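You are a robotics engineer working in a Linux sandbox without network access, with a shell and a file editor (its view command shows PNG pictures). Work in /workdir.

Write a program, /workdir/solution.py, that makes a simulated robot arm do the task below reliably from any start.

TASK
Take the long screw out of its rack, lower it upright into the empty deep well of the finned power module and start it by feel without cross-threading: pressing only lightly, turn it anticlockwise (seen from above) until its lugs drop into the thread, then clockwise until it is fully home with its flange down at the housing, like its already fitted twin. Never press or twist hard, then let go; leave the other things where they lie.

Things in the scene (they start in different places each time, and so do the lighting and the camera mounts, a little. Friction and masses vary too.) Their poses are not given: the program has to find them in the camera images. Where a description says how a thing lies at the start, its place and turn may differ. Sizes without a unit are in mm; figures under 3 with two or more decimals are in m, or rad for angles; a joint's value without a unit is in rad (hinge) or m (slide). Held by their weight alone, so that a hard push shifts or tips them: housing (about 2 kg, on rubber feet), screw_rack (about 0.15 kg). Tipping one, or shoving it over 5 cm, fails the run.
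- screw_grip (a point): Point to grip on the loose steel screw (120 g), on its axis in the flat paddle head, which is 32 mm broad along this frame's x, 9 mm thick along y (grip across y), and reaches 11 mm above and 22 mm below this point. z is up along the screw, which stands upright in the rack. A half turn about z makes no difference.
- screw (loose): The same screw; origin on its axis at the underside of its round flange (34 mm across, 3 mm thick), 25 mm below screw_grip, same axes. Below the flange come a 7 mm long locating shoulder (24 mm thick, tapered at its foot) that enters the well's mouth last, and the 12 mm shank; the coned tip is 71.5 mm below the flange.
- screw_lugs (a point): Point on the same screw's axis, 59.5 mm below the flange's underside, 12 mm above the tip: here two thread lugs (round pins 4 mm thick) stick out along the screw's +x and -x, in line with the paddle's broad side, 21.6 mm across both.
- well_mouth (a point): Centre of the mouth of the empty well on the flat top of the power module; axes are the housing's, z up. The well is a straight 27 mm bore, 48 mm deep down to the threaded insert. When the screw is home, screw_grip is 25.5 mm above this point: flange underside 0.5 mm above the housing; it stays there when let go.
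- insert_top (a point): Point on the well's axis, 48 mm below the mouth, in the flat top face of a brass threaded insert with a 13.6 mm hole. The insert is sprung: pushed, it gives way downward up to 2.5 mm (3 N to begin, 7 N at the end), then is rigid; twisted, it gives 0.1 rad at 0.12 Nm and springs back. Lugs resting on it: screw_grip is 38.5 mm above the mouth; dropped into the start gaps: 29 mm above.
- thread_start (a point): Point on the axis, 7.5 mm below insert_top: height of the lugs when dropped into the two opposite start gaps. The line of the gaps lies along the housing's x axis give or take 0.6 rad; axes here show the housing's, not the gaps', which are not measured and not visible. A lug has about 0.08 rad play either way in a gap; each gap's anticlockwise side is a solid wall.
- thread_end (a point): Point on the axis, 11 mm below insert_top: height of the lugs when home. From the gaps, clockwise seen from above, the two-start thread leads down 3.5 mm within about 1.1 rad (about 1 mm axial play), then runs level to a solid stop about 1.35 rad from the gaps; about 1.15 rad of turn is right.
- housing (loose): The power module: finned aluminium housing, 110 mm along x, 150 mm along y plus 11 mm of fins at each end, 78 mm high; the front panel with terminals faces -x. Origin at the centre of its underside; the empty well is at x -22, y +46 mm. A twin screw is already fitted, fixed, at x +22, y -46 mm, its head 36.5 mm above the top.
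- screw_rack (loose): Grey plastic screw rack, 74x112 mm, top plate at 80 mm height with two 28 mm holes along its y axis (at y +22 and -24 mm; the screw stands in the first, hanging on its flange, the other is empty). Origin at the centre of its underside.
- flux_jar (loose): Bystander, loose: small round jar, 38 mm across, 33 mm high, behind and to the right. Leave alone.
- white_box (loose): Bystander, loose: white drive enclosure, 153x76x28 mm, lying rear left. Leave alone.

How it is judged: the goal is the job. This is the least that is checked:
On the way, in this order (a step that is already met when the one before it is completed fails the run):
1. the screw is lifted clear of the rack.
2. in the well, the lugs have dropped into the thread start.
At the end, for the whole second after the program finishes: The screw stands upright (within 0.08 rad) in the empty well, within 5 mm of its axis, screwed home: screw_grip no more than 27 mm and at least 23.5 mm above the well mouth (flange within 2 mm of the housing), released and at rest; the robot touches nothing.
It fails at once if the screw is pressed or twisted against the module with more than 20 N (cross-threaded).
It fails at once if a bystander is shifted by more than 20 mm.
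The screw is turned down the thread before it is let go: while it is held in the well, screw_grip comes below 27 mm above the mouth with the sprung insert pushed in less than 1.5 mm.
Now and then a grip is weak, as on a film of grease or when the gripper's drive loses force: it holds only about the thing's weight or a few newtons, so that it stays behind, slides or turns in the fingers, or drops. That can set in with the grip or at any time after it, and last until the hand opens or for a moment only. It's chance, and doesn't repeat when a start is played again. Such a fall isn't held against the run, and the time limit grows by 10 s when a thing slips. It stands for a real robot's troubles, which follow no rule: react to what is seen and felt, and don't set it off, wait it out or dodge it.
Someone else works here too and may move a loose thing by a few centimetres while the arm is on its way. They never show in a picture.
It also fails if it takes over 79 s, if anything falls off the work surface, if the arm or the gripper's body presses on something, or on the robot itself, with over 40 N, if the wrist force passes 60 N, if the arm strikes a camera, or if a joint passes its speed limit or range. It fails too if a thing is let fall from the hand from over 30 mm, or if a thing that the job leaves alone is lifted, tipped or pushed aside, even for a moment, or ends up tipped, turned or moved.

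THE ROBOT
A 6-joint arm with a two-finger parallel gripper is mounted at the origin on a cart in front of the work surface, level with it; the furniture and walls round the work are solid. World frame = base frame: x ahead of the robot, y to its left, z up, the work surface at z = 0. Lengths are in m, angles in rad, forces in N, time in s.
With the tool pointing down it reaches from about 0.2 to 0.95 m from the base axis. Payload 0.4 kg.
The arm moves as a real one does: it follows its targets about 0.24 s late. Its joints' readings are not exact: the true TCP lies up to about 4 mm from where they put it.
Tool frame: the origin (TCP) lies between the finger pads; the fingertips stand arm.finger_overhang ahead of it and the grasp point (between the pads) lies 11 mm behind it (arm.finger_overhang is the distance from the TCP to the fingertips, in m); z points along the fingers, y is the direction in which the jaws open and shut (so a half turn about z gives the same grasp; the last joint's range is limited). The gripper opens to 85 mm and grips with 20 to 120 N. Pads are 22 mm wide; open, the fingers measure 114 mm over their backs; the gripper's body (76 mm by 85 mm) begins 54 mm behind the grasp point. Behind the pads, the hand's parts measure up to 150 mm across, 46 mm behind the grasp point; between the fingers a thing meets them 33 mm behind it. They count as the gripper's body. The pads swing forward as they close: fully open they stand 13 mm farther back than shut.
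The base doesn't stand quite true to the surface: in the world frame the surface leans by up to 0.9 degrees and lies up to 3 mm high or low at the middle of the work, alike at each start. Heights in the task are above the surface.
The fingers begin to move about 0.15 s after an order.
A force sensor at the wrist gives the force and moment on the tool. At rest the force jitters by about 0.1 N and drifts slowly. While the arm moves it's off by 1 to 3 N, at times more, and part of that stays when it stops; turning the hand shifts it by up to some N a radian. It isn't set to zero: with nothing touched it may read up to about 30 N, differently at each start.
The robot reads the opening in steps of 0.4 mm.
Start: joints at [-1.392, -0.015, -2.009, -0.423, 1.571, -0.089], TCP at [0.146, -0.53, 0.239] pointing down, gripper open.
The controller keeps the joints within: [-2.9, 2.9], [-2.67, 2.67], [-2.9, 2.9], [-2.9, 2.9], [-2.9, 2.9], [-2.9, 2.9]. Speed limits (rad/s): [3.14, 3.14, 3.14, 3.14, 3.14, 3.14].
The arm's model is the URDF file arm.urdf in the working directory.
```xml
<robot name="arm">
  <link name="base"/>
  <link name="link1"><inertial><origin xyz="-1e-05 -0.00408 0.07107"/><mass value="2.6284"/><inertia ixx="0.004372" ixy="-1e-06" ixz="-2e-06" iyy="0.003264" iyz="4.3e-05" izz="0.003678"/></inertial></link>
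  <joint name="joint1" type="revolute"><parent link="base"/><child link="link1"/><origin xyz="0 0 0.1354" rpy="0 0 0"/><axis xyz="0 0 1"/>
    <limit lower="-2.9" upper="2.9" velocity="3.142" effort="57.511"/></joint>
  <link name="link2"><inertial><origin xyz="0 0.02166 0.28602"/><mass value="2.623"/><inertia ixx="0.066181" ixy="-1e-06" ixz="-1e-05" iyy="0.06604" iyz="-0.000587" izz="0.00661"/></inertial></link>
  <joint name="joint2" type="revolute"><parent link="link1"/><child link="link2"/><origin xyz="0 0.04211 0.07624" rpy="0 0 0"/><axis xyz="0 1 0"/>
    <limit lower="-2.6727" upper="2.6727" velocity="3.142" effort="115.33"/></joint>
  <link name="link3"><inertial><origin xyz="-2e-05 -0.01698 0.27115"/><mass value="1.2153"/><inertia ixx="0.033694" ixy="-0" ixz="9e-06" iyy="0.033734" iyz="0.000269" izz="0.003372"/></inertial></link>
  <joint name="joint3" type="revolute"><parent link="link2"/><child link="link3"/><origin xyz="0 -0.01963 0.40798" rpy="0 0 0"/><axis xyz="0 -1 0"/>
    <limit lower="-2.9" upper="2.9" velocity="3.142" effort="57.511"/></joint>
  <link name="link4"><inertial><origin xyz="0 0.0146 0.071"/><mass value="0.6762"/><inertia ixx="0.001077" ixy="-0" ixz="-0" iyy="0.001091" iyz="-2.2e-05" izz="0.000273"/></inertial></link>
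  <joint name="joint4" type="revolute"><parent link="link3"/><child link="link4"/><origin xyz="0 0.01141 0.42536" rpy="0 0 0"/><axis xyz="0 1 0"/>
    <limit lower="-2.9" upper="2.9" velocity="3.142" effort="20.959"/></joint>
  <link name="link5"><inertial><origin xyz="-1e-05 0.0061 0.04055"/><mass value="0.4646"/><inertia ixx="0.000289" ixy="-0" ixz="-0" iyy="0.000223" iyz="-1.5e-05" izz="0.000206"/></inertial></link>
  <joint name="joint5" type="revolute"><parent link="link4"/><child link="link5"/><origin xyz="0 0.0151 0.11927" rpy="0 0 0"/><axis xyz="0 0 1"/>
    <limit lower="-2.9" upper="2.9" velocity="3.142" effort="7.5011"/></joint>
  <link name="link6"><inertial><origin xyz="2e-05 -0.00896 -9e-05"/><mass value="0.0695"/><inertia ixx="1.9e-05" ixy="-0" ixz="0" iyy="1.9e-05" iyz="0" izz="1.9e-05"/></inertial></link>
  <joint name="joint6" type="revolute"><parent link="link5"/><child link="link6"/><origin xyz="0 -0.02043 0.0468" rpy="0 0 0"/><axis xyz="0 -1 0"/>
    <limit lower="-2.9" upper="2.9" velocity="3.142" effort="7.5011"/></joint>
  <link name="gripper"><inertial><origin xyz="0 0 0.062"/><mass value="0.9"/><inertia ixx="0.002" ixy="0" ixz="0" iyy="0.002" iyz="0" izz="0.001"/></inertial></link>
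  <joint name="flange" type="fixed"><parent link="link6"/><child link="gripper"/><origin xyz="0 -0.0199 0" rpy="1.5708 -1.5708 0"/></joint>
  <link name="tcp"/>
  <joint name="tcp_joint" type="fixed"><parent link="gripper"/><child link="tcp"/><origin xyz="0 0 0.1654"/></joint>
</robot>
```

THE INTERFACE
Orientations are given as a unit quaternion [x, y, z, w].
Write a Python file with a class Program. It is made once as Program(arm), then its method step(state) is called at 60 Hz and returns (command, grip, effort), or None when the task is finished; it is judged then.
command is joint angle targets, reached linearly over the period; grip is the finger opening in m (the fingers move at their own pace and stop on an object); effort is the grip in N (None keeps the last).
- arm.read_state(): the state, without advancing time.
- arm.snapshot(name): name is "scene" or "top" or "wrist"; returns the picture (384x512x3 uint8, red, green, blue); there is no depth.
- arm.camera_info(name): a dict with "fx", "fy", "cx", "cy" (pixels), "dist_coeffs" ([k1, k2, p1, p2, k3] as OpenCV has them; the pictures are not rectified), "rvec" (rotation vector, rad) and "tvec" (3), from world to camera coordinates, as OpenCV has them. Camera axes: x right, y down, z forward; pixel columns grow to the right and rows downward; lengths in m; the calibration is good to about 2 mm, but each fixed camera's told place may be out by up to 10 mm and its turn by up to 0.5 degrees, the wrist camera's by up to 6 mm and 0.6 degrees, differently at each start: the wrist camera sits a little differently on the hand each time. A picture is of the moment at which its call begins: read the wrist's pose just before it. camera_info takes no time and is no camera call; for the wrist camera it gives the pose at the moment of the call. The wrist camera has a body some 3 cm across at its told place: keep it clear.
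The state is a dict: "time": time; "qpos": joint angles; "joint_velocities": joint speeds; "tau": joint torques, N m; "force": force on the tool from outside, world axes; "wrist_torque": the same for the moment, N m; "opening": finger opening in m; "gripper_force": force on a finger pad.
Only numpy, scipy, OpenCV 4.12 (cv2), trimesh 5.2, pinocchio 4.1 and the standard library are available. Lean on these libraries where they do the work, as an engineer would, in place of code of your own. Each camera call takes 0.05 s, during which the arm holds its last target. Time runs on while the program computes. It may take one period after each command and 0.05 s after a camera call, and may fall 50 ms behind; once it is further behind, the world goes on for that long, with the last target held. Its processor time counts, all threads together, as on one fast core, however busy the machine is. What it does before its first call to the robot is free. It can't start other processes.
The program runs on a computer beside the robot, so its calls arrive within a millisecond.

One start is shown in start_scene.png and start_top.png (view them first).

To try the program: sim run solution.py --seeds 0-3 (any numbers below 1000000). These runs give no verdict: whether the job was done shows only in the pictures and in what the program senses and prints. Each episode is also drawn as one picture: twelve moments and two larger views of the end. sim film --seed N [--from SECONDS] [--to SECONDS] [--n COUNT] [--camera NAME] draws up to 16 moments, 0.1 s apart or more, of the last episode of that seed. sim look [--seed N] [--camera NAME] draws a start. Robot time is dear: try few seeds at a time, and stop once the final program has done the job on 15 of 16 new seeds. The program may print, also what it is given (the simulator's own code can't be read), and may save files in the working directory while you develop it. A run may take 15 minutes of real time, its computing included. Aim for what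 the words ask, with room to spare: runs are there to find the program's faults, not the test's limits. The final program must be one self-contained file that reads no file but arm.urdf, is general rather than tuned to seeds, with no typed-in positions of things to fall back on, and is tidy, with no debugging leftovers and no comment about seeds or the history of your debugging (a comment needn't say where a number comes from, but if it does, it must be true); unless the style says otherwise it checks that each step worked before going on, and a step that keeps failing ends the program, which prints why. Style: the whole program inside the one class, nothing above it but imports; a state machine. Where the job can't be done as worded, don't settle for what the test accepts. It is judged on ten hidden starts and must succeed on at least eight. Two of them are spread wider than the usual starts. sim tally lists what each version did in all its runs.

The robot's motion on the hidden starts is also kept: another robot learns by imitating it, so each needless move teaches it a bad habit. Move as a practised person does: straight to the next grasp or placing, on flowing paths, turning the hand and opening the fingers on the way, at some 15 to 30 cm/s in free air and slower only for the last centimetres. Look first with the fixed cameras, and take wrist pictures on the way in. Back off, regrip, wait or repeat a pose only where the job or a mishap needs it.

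View /workdir/start_scene.png

View /workdir/start_top.png

```bash
cd /workdir; ls -la; sim --help; sim run --help; sim look --help; sim film --help; nproc; python -V
```

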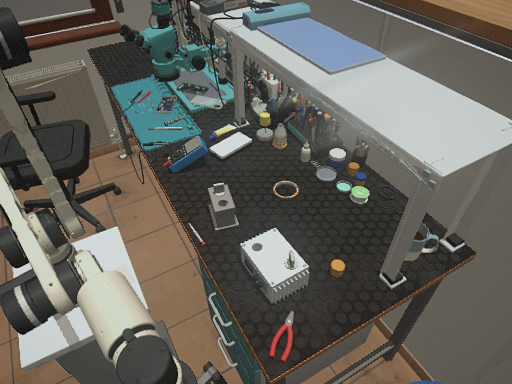

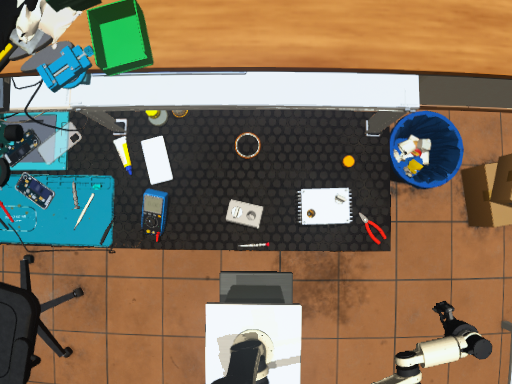

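```text
total 616
drwxr-xr-x  3 agent agent   4096 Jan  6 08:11 .
drwxr-xr-x 23 root  root    4096 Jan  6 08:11 ..
-rw-r--r--  1 agent agent   3029 Jan  1  1970 arm.urdf
drwxr-xr-x  2 agent agent   4096 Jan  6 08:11 pics
-rw-r--r--  1 agent agent 354394 Jan  1  1970 start_scene.png
-rw-r--r--  1 agent agent 254276 Jan  1  1970 start_top.png
usage: sim [-h] {run,look,film,tally} ...

positional arguments:
  {run,look,film,tally}

options:
  -h, --help            show this help message and exit
usage: sim run [-h] [--seeds SEEDS] [--film] program

positional arguments:
  program

options:
  -h, --help     show this help message and exit
  --seeds SEEDS
  --film
usage: sim look [-h] [--seed SEED] [--camera CAMERA]

options:
  -h, --help       show this help message and exit
  --seed SEED
  --camera CAMERA
usage: sim film [-h] [--seed SEED] [--from START] [--to STOP] [--n N]
                [--camera CAMERA]

options:
  -h, --help       show this help message and exit
  --seed SEED
  --from START
  --to STOP
  --n N
  --camera CAMERA
4
Python 3.13.15
```

```bash
cd /workdir; cat arm.urdf | head -5; ls pics; mkdir -p dev; cat > probe.py <<'E'
import numpy as np, cv2, pickle, os, time
class Program:
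    def __init__(s, arm):
        s.arm=arm
        print([a for a in dir(arm) if not a.startswith('_')], arm.finger_overhang)
        d={'state':arm.read_state()}
        print(d['state'])
        for n in ('scene','top','wrist'):
            d[n+'_info']=arm.camera_info(n); d[n]=arm.snapshot(n); print(n,d[n+'_info'])
        k=len([f for f in os.listdir('dev') if f.startswith('start')])
        pickle.dump(d,open('dev/start%d_%d.pkl'%(k,os.getpid()),'wb'))
    def step(s,st): return None
E
sim run probe.py --seeds 0-3; ls dev pics
```

```text
<robot name="arm">
  <link name="base"/>
  <link name="link1"><inertial><origin xyz="-1e-05 -0.00408 0.07107"/><mass value="2.6284"/><inertia ixx="0.004372" ixy="-1e-06" ixz="-2e-06" iyy="0.003264" iyz="4.3e-05" izz="0.003678"/></inertial></link>
  <joint name="joint1" type="revolute"><parent link="base"/><child link="link1"/><origin xyz="0 0 0.1354" rpy="0 0 0"/><axis xyz="0 0 1"/>
    <limit lower="-2.9" upper="2.9" velocity="3.142" effort="57.511"/></joint>
seed 0: ran (1.45 s)
  peaks (forces smoothed over 0.04 s; joint_speed as a share of its limit): {'wrist_N': 0.02, 'joint_speed': 0.0}
  printed:
    ['Unreachable', 'camera_info', 'finger_overhang', 'read_state', 'snapshot'] 0.008
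    {'time': 0.0, 'qpos': array([-1.39228273, -0.01507707, -2.00876616, -0.41887116,  1.5706013 ,
           -0.08923587]), 'joint_velocities': array([ 0.00113655, -0.00103147, -0.00182126, -0.00100959, -0.00154751,
           -0.00017823]), 'tau': array([ 3.07560634e-02, -1.69658708e+01,  1.62014618e+01, -2.85583729e+00,
           -3.25370126e-03,  7.10004779e-03]), 'force': array([  7.15043891,  13.8675231 , -23.23603468]), 'wrist_torque': array([ 0.47030829, -0.02216726,  0.13303485]), 'gripper_force': 0.0, 'opening': 0.085386}
    scene {'fx': 358.42231495440603, 'fy': 358.42231495440603, 'cx': 253.32384558547133, 'cy': 192.56922090656164, 'dist_coeffs': array([-0.02172189,  0.        ,  0.        ,  0.        ,  0.        ]), 'rvec': array([ 2.26437849, -0.60031011,  0.22518491]), 'tvec': array([-0.45815979,  0.23404354,  0.94613138])}
    top {'fx': 426.640159101466, 'fy': 426.640159101466, 'cx': 254.63316452727668, 'cy': 191.90360435605095, 'dist_coeffs': array([-0.1424414,  0.       ,  0.       ,  0.       ,  0.       ]), 'rvec': array([ 2.18805186, -2.18788535,  0.08607591]), 'tvec': array([0.00931186, 0.54990882, 1.36427717])}
    wrist {'fx': 426.30766222978764, 'fy': 426.30766222978764, 'cx': 252.8065969769333, 'cy': 195.07766386218802, 'dist_coeffs': array([0.05535255, 0.        , 0.        , 0.        , 0.        ]), 'rvec': array([-0.40858173,  3.02540263,  0.51471063]), 'tvec': array([-0.01031494,  0.47514386,  0.56123447])}
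seed 1: ran (1.45 s)
  peaks (forces smoothed over 0.04 s; joint_speed as a share of its limit): {'wrist_N': 0.02, 'joint_speed': 0.0}
  printed:
    ['Unreachable', 'camera_info', 'finger_overhang', 'read_state', 'snapshot'] 0.008
    {'time': 0.0, 'qpos': array([-1.3922659 , -0.01506165, -2.00878963, -0.41888791,  1.57060605,
           -0.08919135]), 'joint_velocities': array([-3.22309638e-04, -3.07837749e-06, -1.51010597e-03, -2.19382468e-04,
            2.51204487e-03,  1.66251933e-03]), 'tau': array([ 3.46140778e-02, -1.69892002e+01,  1.62102672e+01, -2.85319521e+00,
            1.64058814e-02,  1.65511279e-02]), 'force': array([  2.09946676, -13.13163355,  -5.98933308]), 'wrist_torque': array([ 0.04529215, -0.00380563,  0.0458722 ]), 'gripper_force': 0.0, 'opening': 0.085386}
    scene {'fx': 358.42231495440603, 'fy': 358.42231495440603, 'cx': 253.32384558547133, 'cy': 192.56922090656164, 'dist_coeffs': array([-0.02172189,  0.        ,  0.        ,  0.        ,  0.        ]), 'rvec': array([ 2.26567173, -0.58537222,  0.25418889]), 'tvec': array([-0.48364262,  0.24709223,  0.91782863])}
    top {'fx': 426.640159101466, 'fy': 426.640159101466, 'cx': 254.63316452727668, 'cy': 191.90360435605095, 'dist_coeffs': array([-0.1424414,  0.       ,  0.       ,  0.       ,  0.       ]), 'rvec': array([ 2.18057567, -2.22231486,  0.06239026]), 'tvec': array([0.00618515, 0.51111789, 1.36978506])}
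    wrist {'fx': 426.30766222978764, 'fy': 426.30766222978764, 'cx': 252.8065969769333, 'cy': 195.07766386218802, 'dist_coeffs': array([0.05535255, 0.        , 0.        , 0.        , 0.        ]), 'rvec': array([-0.40858173,  3.02540263,  0.51471063]), 'tvec': array([-0.01031263,  0.47514424,  0.56123396])}
seed 2: ran (1.45 s)
  peaks (forces smoothed over 0.04 s; joint_speed as a share of its limit): {'wrist_N': 0.02, 'joint_speed': 0.0}
  printed:
    ['Unreachable', 'camera_info', 'finger_overhang', 'read_state', 'snapshot'] 0.008
    {'time': 0.0, 'qpos': array([-1.39224325, -0.01506107, -2.00877881, -0.41887273,  1.57058774,
           -0.08917785]), 'joint_velocities': array([-0.00058539, -0.00132023,  0.00163294,  0.00062958,  0.00148983,
           -0.00172945]), 'tau': array([ 3.08199754e-02, -1.70048825e+01,  1.62007666e+01, -2.85619196e+00,
           -1.63938578e-03, -1.28316791e-02]), 'force': array([ -0.53350784,  -5.07688115, -19.91693657]), 'wrist_torque': array([ 0.09269771, -0.30287383,  0.07684748]), 'gripper_force': 0.0, 'opening': 0.085386}
    scene {'fx': 358.42231495440603, 'fy': 358.42231495440603, 'cx': 253.32384558547133, 'cy': 192.56922090656164, 'dist_coeffs': array([-0.02172189,  0.        ,  0.        ,  0.        ,  0.        ]), 'rvec': array([ 2.27863513, -0.57313879,  0.25140041]), 'tvec': array([-0.46851028,  0.21938179,  0.94538491])}
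    top {'fx': 426.640159101466, 'fy': 426.640159101466, 'cx': 254.63316452727668, 'cy': 191.90360435605095, 'dist_coeffs': array([-0.1424414,  0.       ,  0.       ,  0.       ,  0.       ]), 'rvec': array([ 2.15222513, -2.21789253,  0.07850132]), 'tvec': array([0.01404152, 0.53533031, 1.39132665])}
    wrist {'fx': 426.30766222978764, 'fy': 426.30766222978764, 'cx': 252.8065969769333, 'cy': 195.07766386218802, 'dist_coeffs': array([0.05535255, 0.        , 0.        , 0.        , 0.        ]), 'rvec': array([-0.40858173,  3.02540263,  0.51471063]), 'tvec': array([-0.01030768,  0.47514454,  0.56123223])}
seed 3: ran (1.45 s)
  peaks (forces smoothed over 0.04 s; joint_speed as a share of its limit): {'wrist_N': 0.02, 'joint_speed': 0.0}
  printed:
    ['Unreachable', 'camera_info', 'finger_overhang', 'read_state', 'snapshot'] 0.008
    {'time': 0.0, 'qpos': array([-1.39225957, -0.0150641 , -2.00879561, -0.41887464,  1.5706287 ,
           -0.08920022]), 'joint_velocities': array([-0.00093281,  0.00067909,  0.00052226,  0.00104952, -0.00020522,
           -0.00123404]), 'tau': array([ 1.59296099e-02, -1.70312303e+01,  1.61967585e+01, -2.83623236e+00,
            6.75593484e-03, -2.56762543e-03]), 'force': array([ 6.51858634, -0.07190259,  0.51950701]), 'wrist_torque': array([-0.01661421, -0.08215702,  0.06183412]), 'gripper_force': 0.0, 'opening': 0.085386}
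    scene {'fx': 358.42231495440603, 'fy': 358.42231495440603, 'cx': 253.32384558547133, 'cy': 192.56922090656164, 'dist_coeffs': array([-0.02172189,  0.        ,  0.        ,  0.        ,  0.        ]), 'rvec': array([ 2.28423861, -0.5226721 ,  0.25798228]), 'tvec': array([-0.46965494,  0.2227793 ,  0.94068337])}
    top {'fx': 426.640159101466, 'fy': 426.640159101466, 'cx': 254.63316452727668, 'cy': 191.90360435605095, 'dist_coeffs': array([-0.1424414,  0.       ,  0.       ,  0.       ,  0.       ]), 'rvec': array([ 2.18215418, -2.20901374,  0.06611334]), 'tvec': array([-8.32344727e-04,  5.27764602e-01,  1.39294076e+00])}
    wrist {'fx': 426.30766222978764, 'fy': 426.30766222978764, 'cx': 252.8065969769333, 'cy': 195.07766386218802, 'dist_coeffs': array([0.05535255, 0.        , 0.        , 0.        , 0.        ]), 'rvec': array([-0.40858173,  3.02540263,  0.51471063]), 'tvec': array([-0.01031272,  0.47514456,  0.56123442])}
4 run
dev:
start0_910.pkl
start1_907.pkl
start2_911.pkl
start3_908.pkl

pics:
```

```bash
cd /workdir; sed -i '/print(\[a/d; /print(d/d; s/; print(n,d.*$//' probe.py; sim run probe.py --seeds 4-15 | tail -3; cat > dev/v.py <<'E'
import pickle,glob,cv2,numpy as np
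fs=sorted(glob.glob('dev/start*.pkl'))
D=[pickle.load(open(f,'rb')) for f in fs]
def grid(ims,n): 
    return np.vstack([np.hstack(ims[i:i+n]) for i in range(0,len(ims),n)])
cv2.imwrite('dev/tops.png',grid([cv2.resize(d['top'][110:280,150:420,::-1],None,fx=1.8,fy=1.8,interpolation=cv2.INTER_CUBIC) for d in D],4))
cv2.imwrite('dev/scenes.png',grid([cv2.resize(d['scene'][130:350,150:400,::-1],None,fx=1.8,fy=1.8,interpolation=cv2.INTER_CUBIC) for d in D],4))
cv2.imwrite('dev/w.png',D[0]['wrist'][...,::-1])
import pinocchio as pin
m=pin.buildModelFromUrdf('arm.urdf');da=m.createData()
d=D[0];pin.framesForwardKinematics(m,da,d['state']['qpos']);T=da.oMf[m.getFrameId('tcp')].homogeneous
np.set_printoptions(precision=4,suppress=True)
print(T)
for n in ('scene','top','wrist'):
    i=d[n+'_info'];C=np.eye(4);C[:3,:3]=cv2.Rodrigues(i['rvec'])[0];C[:3,3]=i['tvec'];C=np.linalg.inv(C);print(n,C)
print(np.linalg.inv(T)@C)
E
python dev/v.py
```

View /workdir/dev/tops.png

View /workdir/dev/scenes.png

View /workdir/dev/w.png

```text
seed 15: ran (1.45 s)
  peaks (forces smoothed over 0.04 s; joint_speed as a share of its limit): {'wrist_N': 0.02, 'joint_speed': 0.0}
12 run
[[ 0.2645 -0.9644 -0.0009  0.1453]
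 [-0.9644 -0.2645  0.0039 -0.5296]
 [-0.0041 -0.0002 -1.      0.2386]
 [ 0.      0.      0.      1.    ]]
scene [[ 0.8799 -0.3257  0.346   0.1566]
 [-0.4751 -0.6112  0.633  -0.6869]
 [ 0.0053 -0.7214 -0.6925  0.8155]
 [ 0.      0.      0.      1.    ]]
top [[-0.03   -0.997   0.0713  0.435 ]
 [-0.9995  0.03   -0.0015  0.0001]
 [-0.0006 -0.0713 -0.9975  1.426 ]
 [ 0.      0.      0.      1.    ]]
wrist [[-0.9641 -0.2502 -0.0884  0.1586]
 [-0.2654  0.9099  0.3187 -0.614 ]
 [ 0.0007  0.3308 -0.9437  0.3725]
 [ 0.      0.      0.      1.    ]]
[[ 0.0009 -0.945  -0.327   0.0843]
 [ 1.      0.0005  0.0011  0.0095]
 [-0.0009 -0.327   0.945  -0.1342]
 [ 0.      0.      0.      1.    ]]
```

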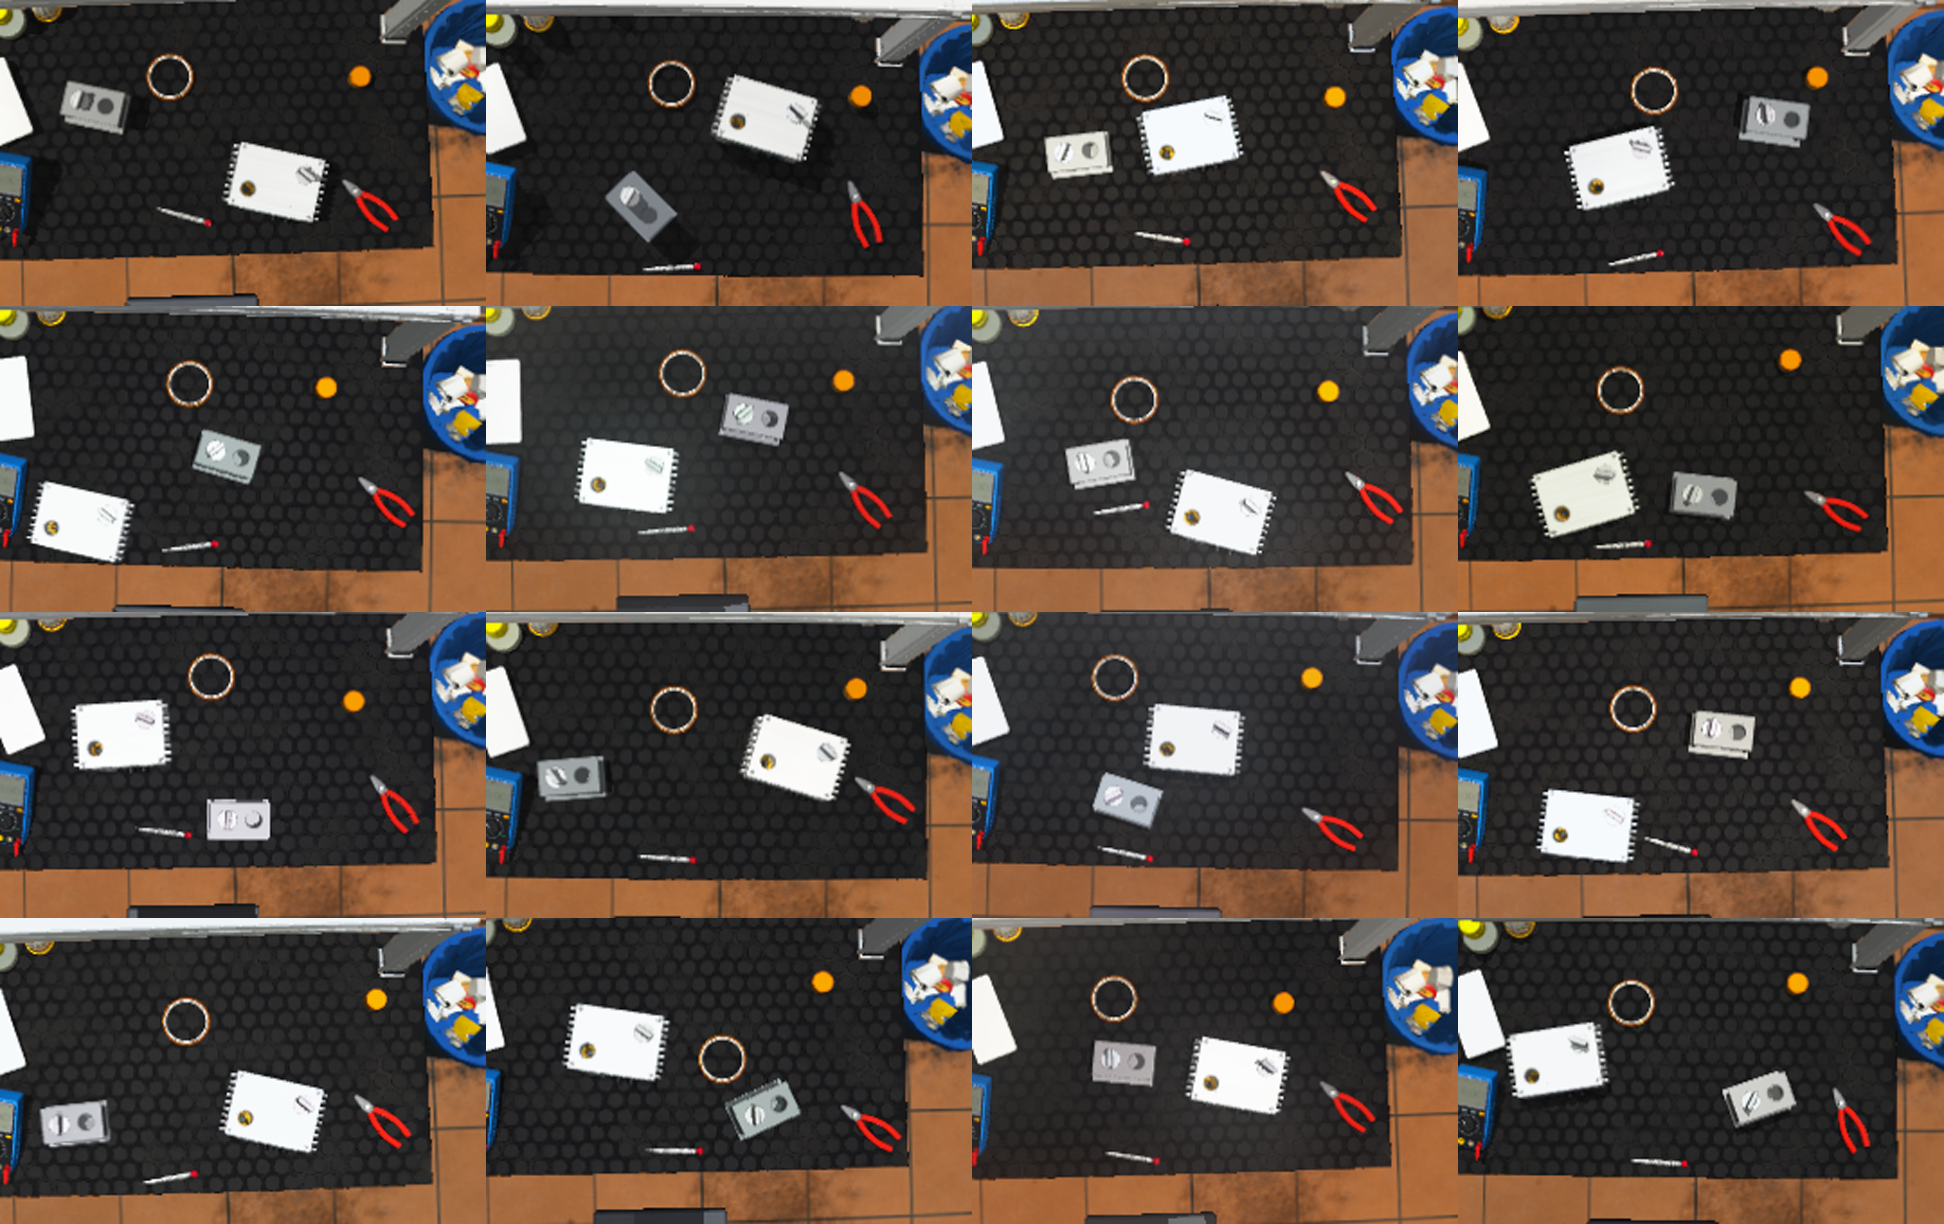

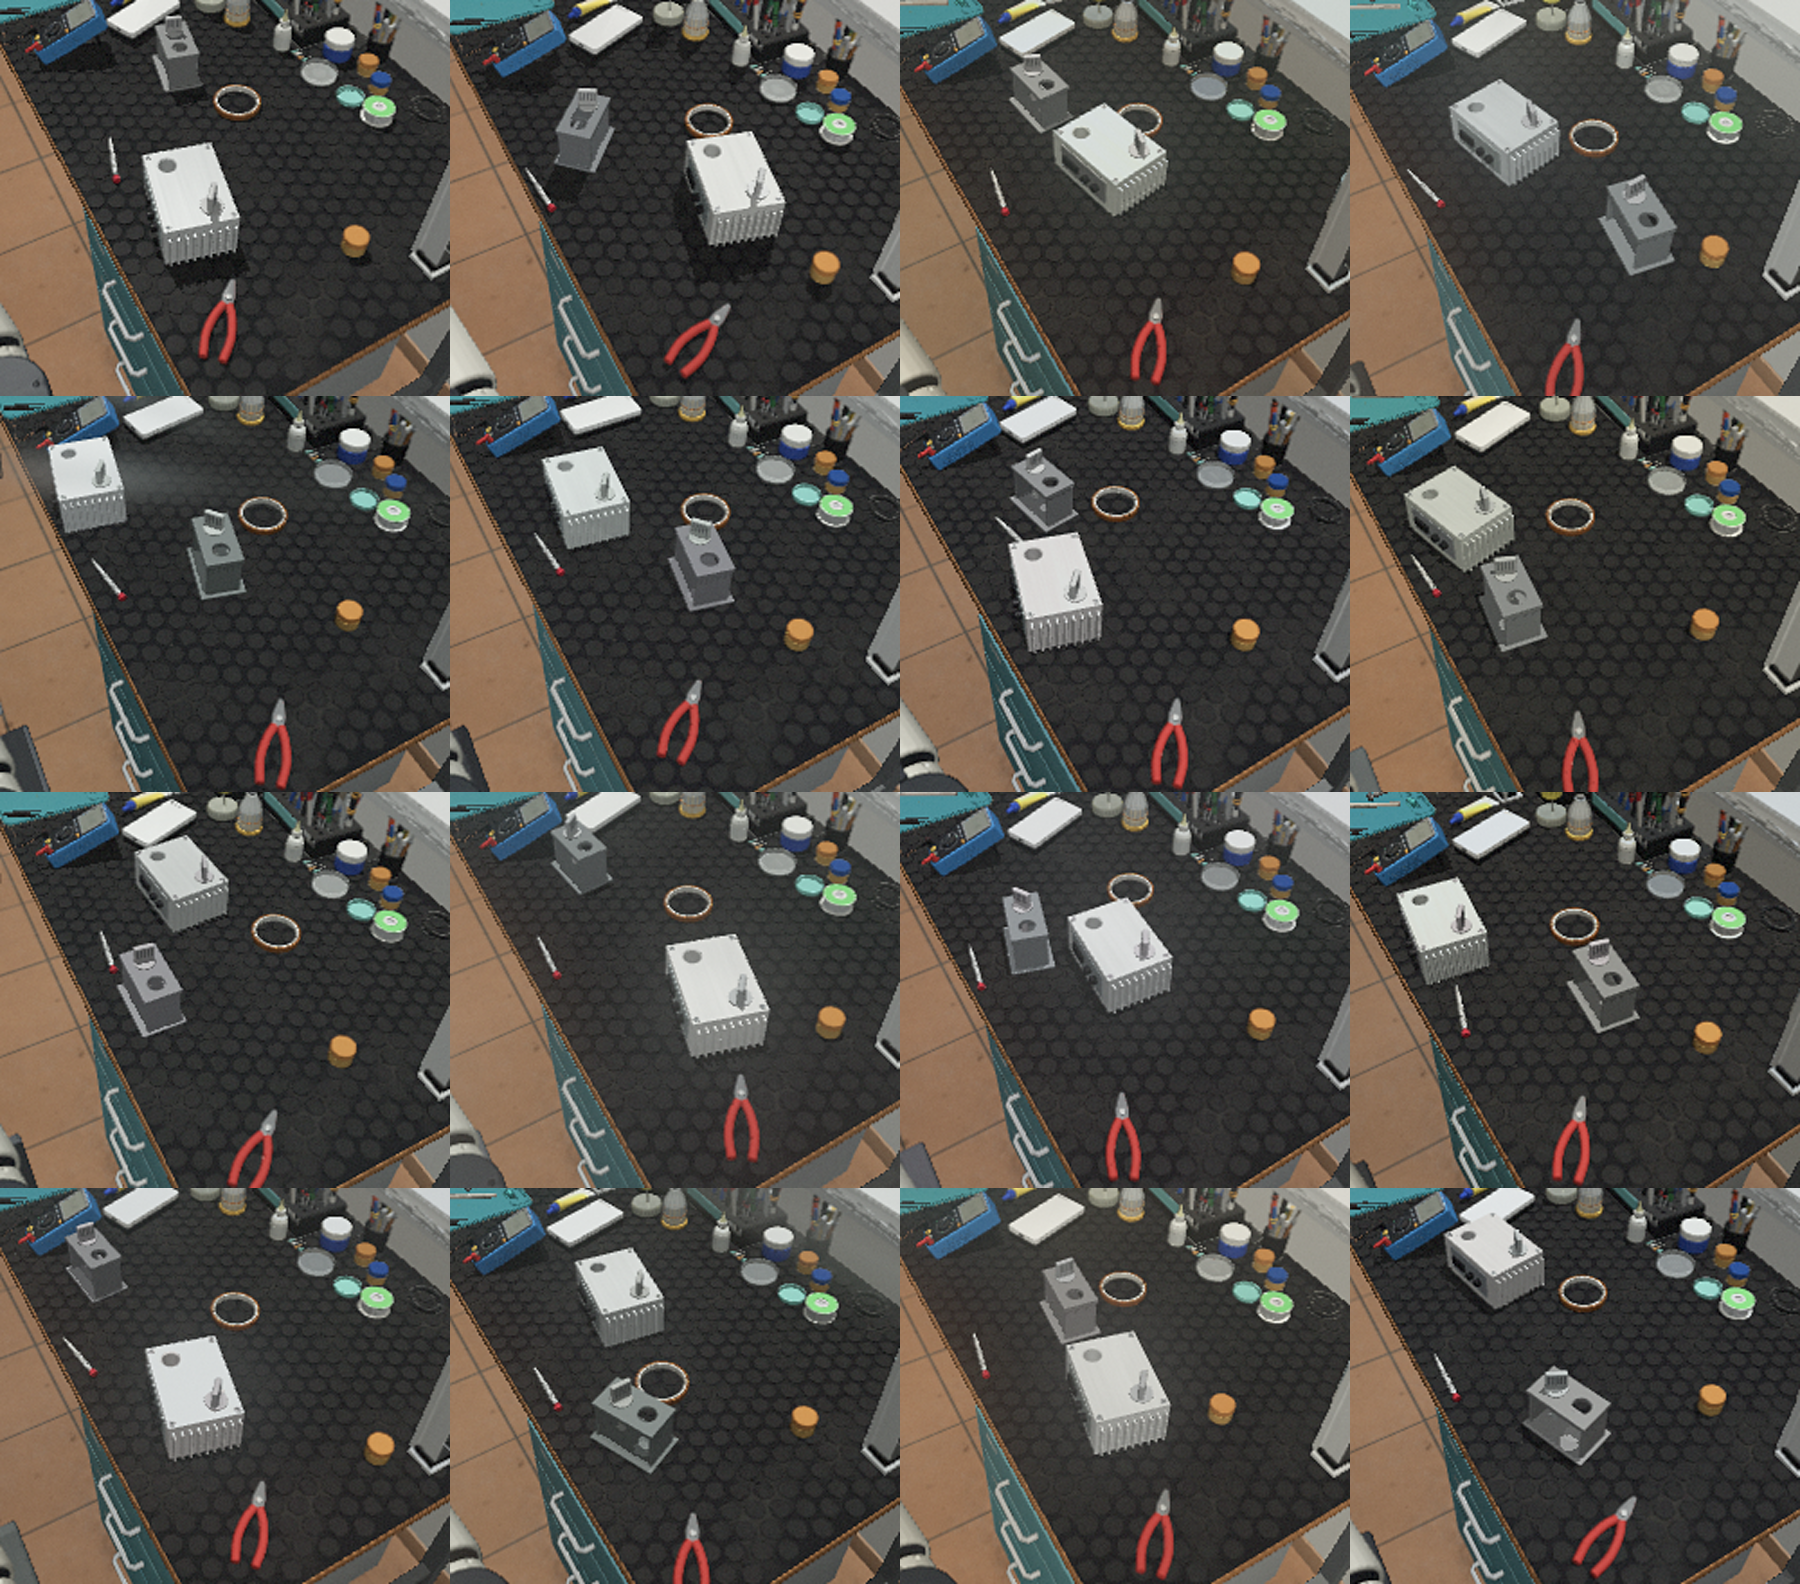

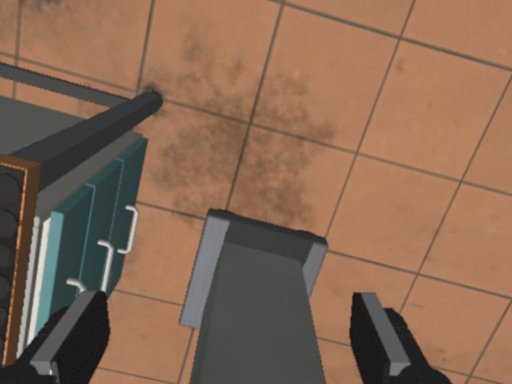

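```bash
cd /workdir; cat > dev/v2.py <<'E'
import pickle,glob,cv2,numpy as np
fs=sorted(glob.glob('dev/start*.pkl'))
D=[pickle.load(open(f,'rb')) for f in fs]
def grid(ims,n): 
    return np.vstack([np.hstack(ims[i:i+n]) for i in range(0,len(ims),n)])
cv2.imwrite('dev/ws.png',grid([d['wrist'][240:,:,::-1] for d in D[:15]],3))
d=D[0]
cv2.imwrite('dev/a.png',np.hstack([cv2.resize(d[n][...,::-1],None,fx=2,fy=2,interpolation=cv2.INTER_CUBIC) for n in('top','scene')]))
E
python dev/v2.py
```

View /workdir/dev/ws.png

View /workdir/dev/a.png

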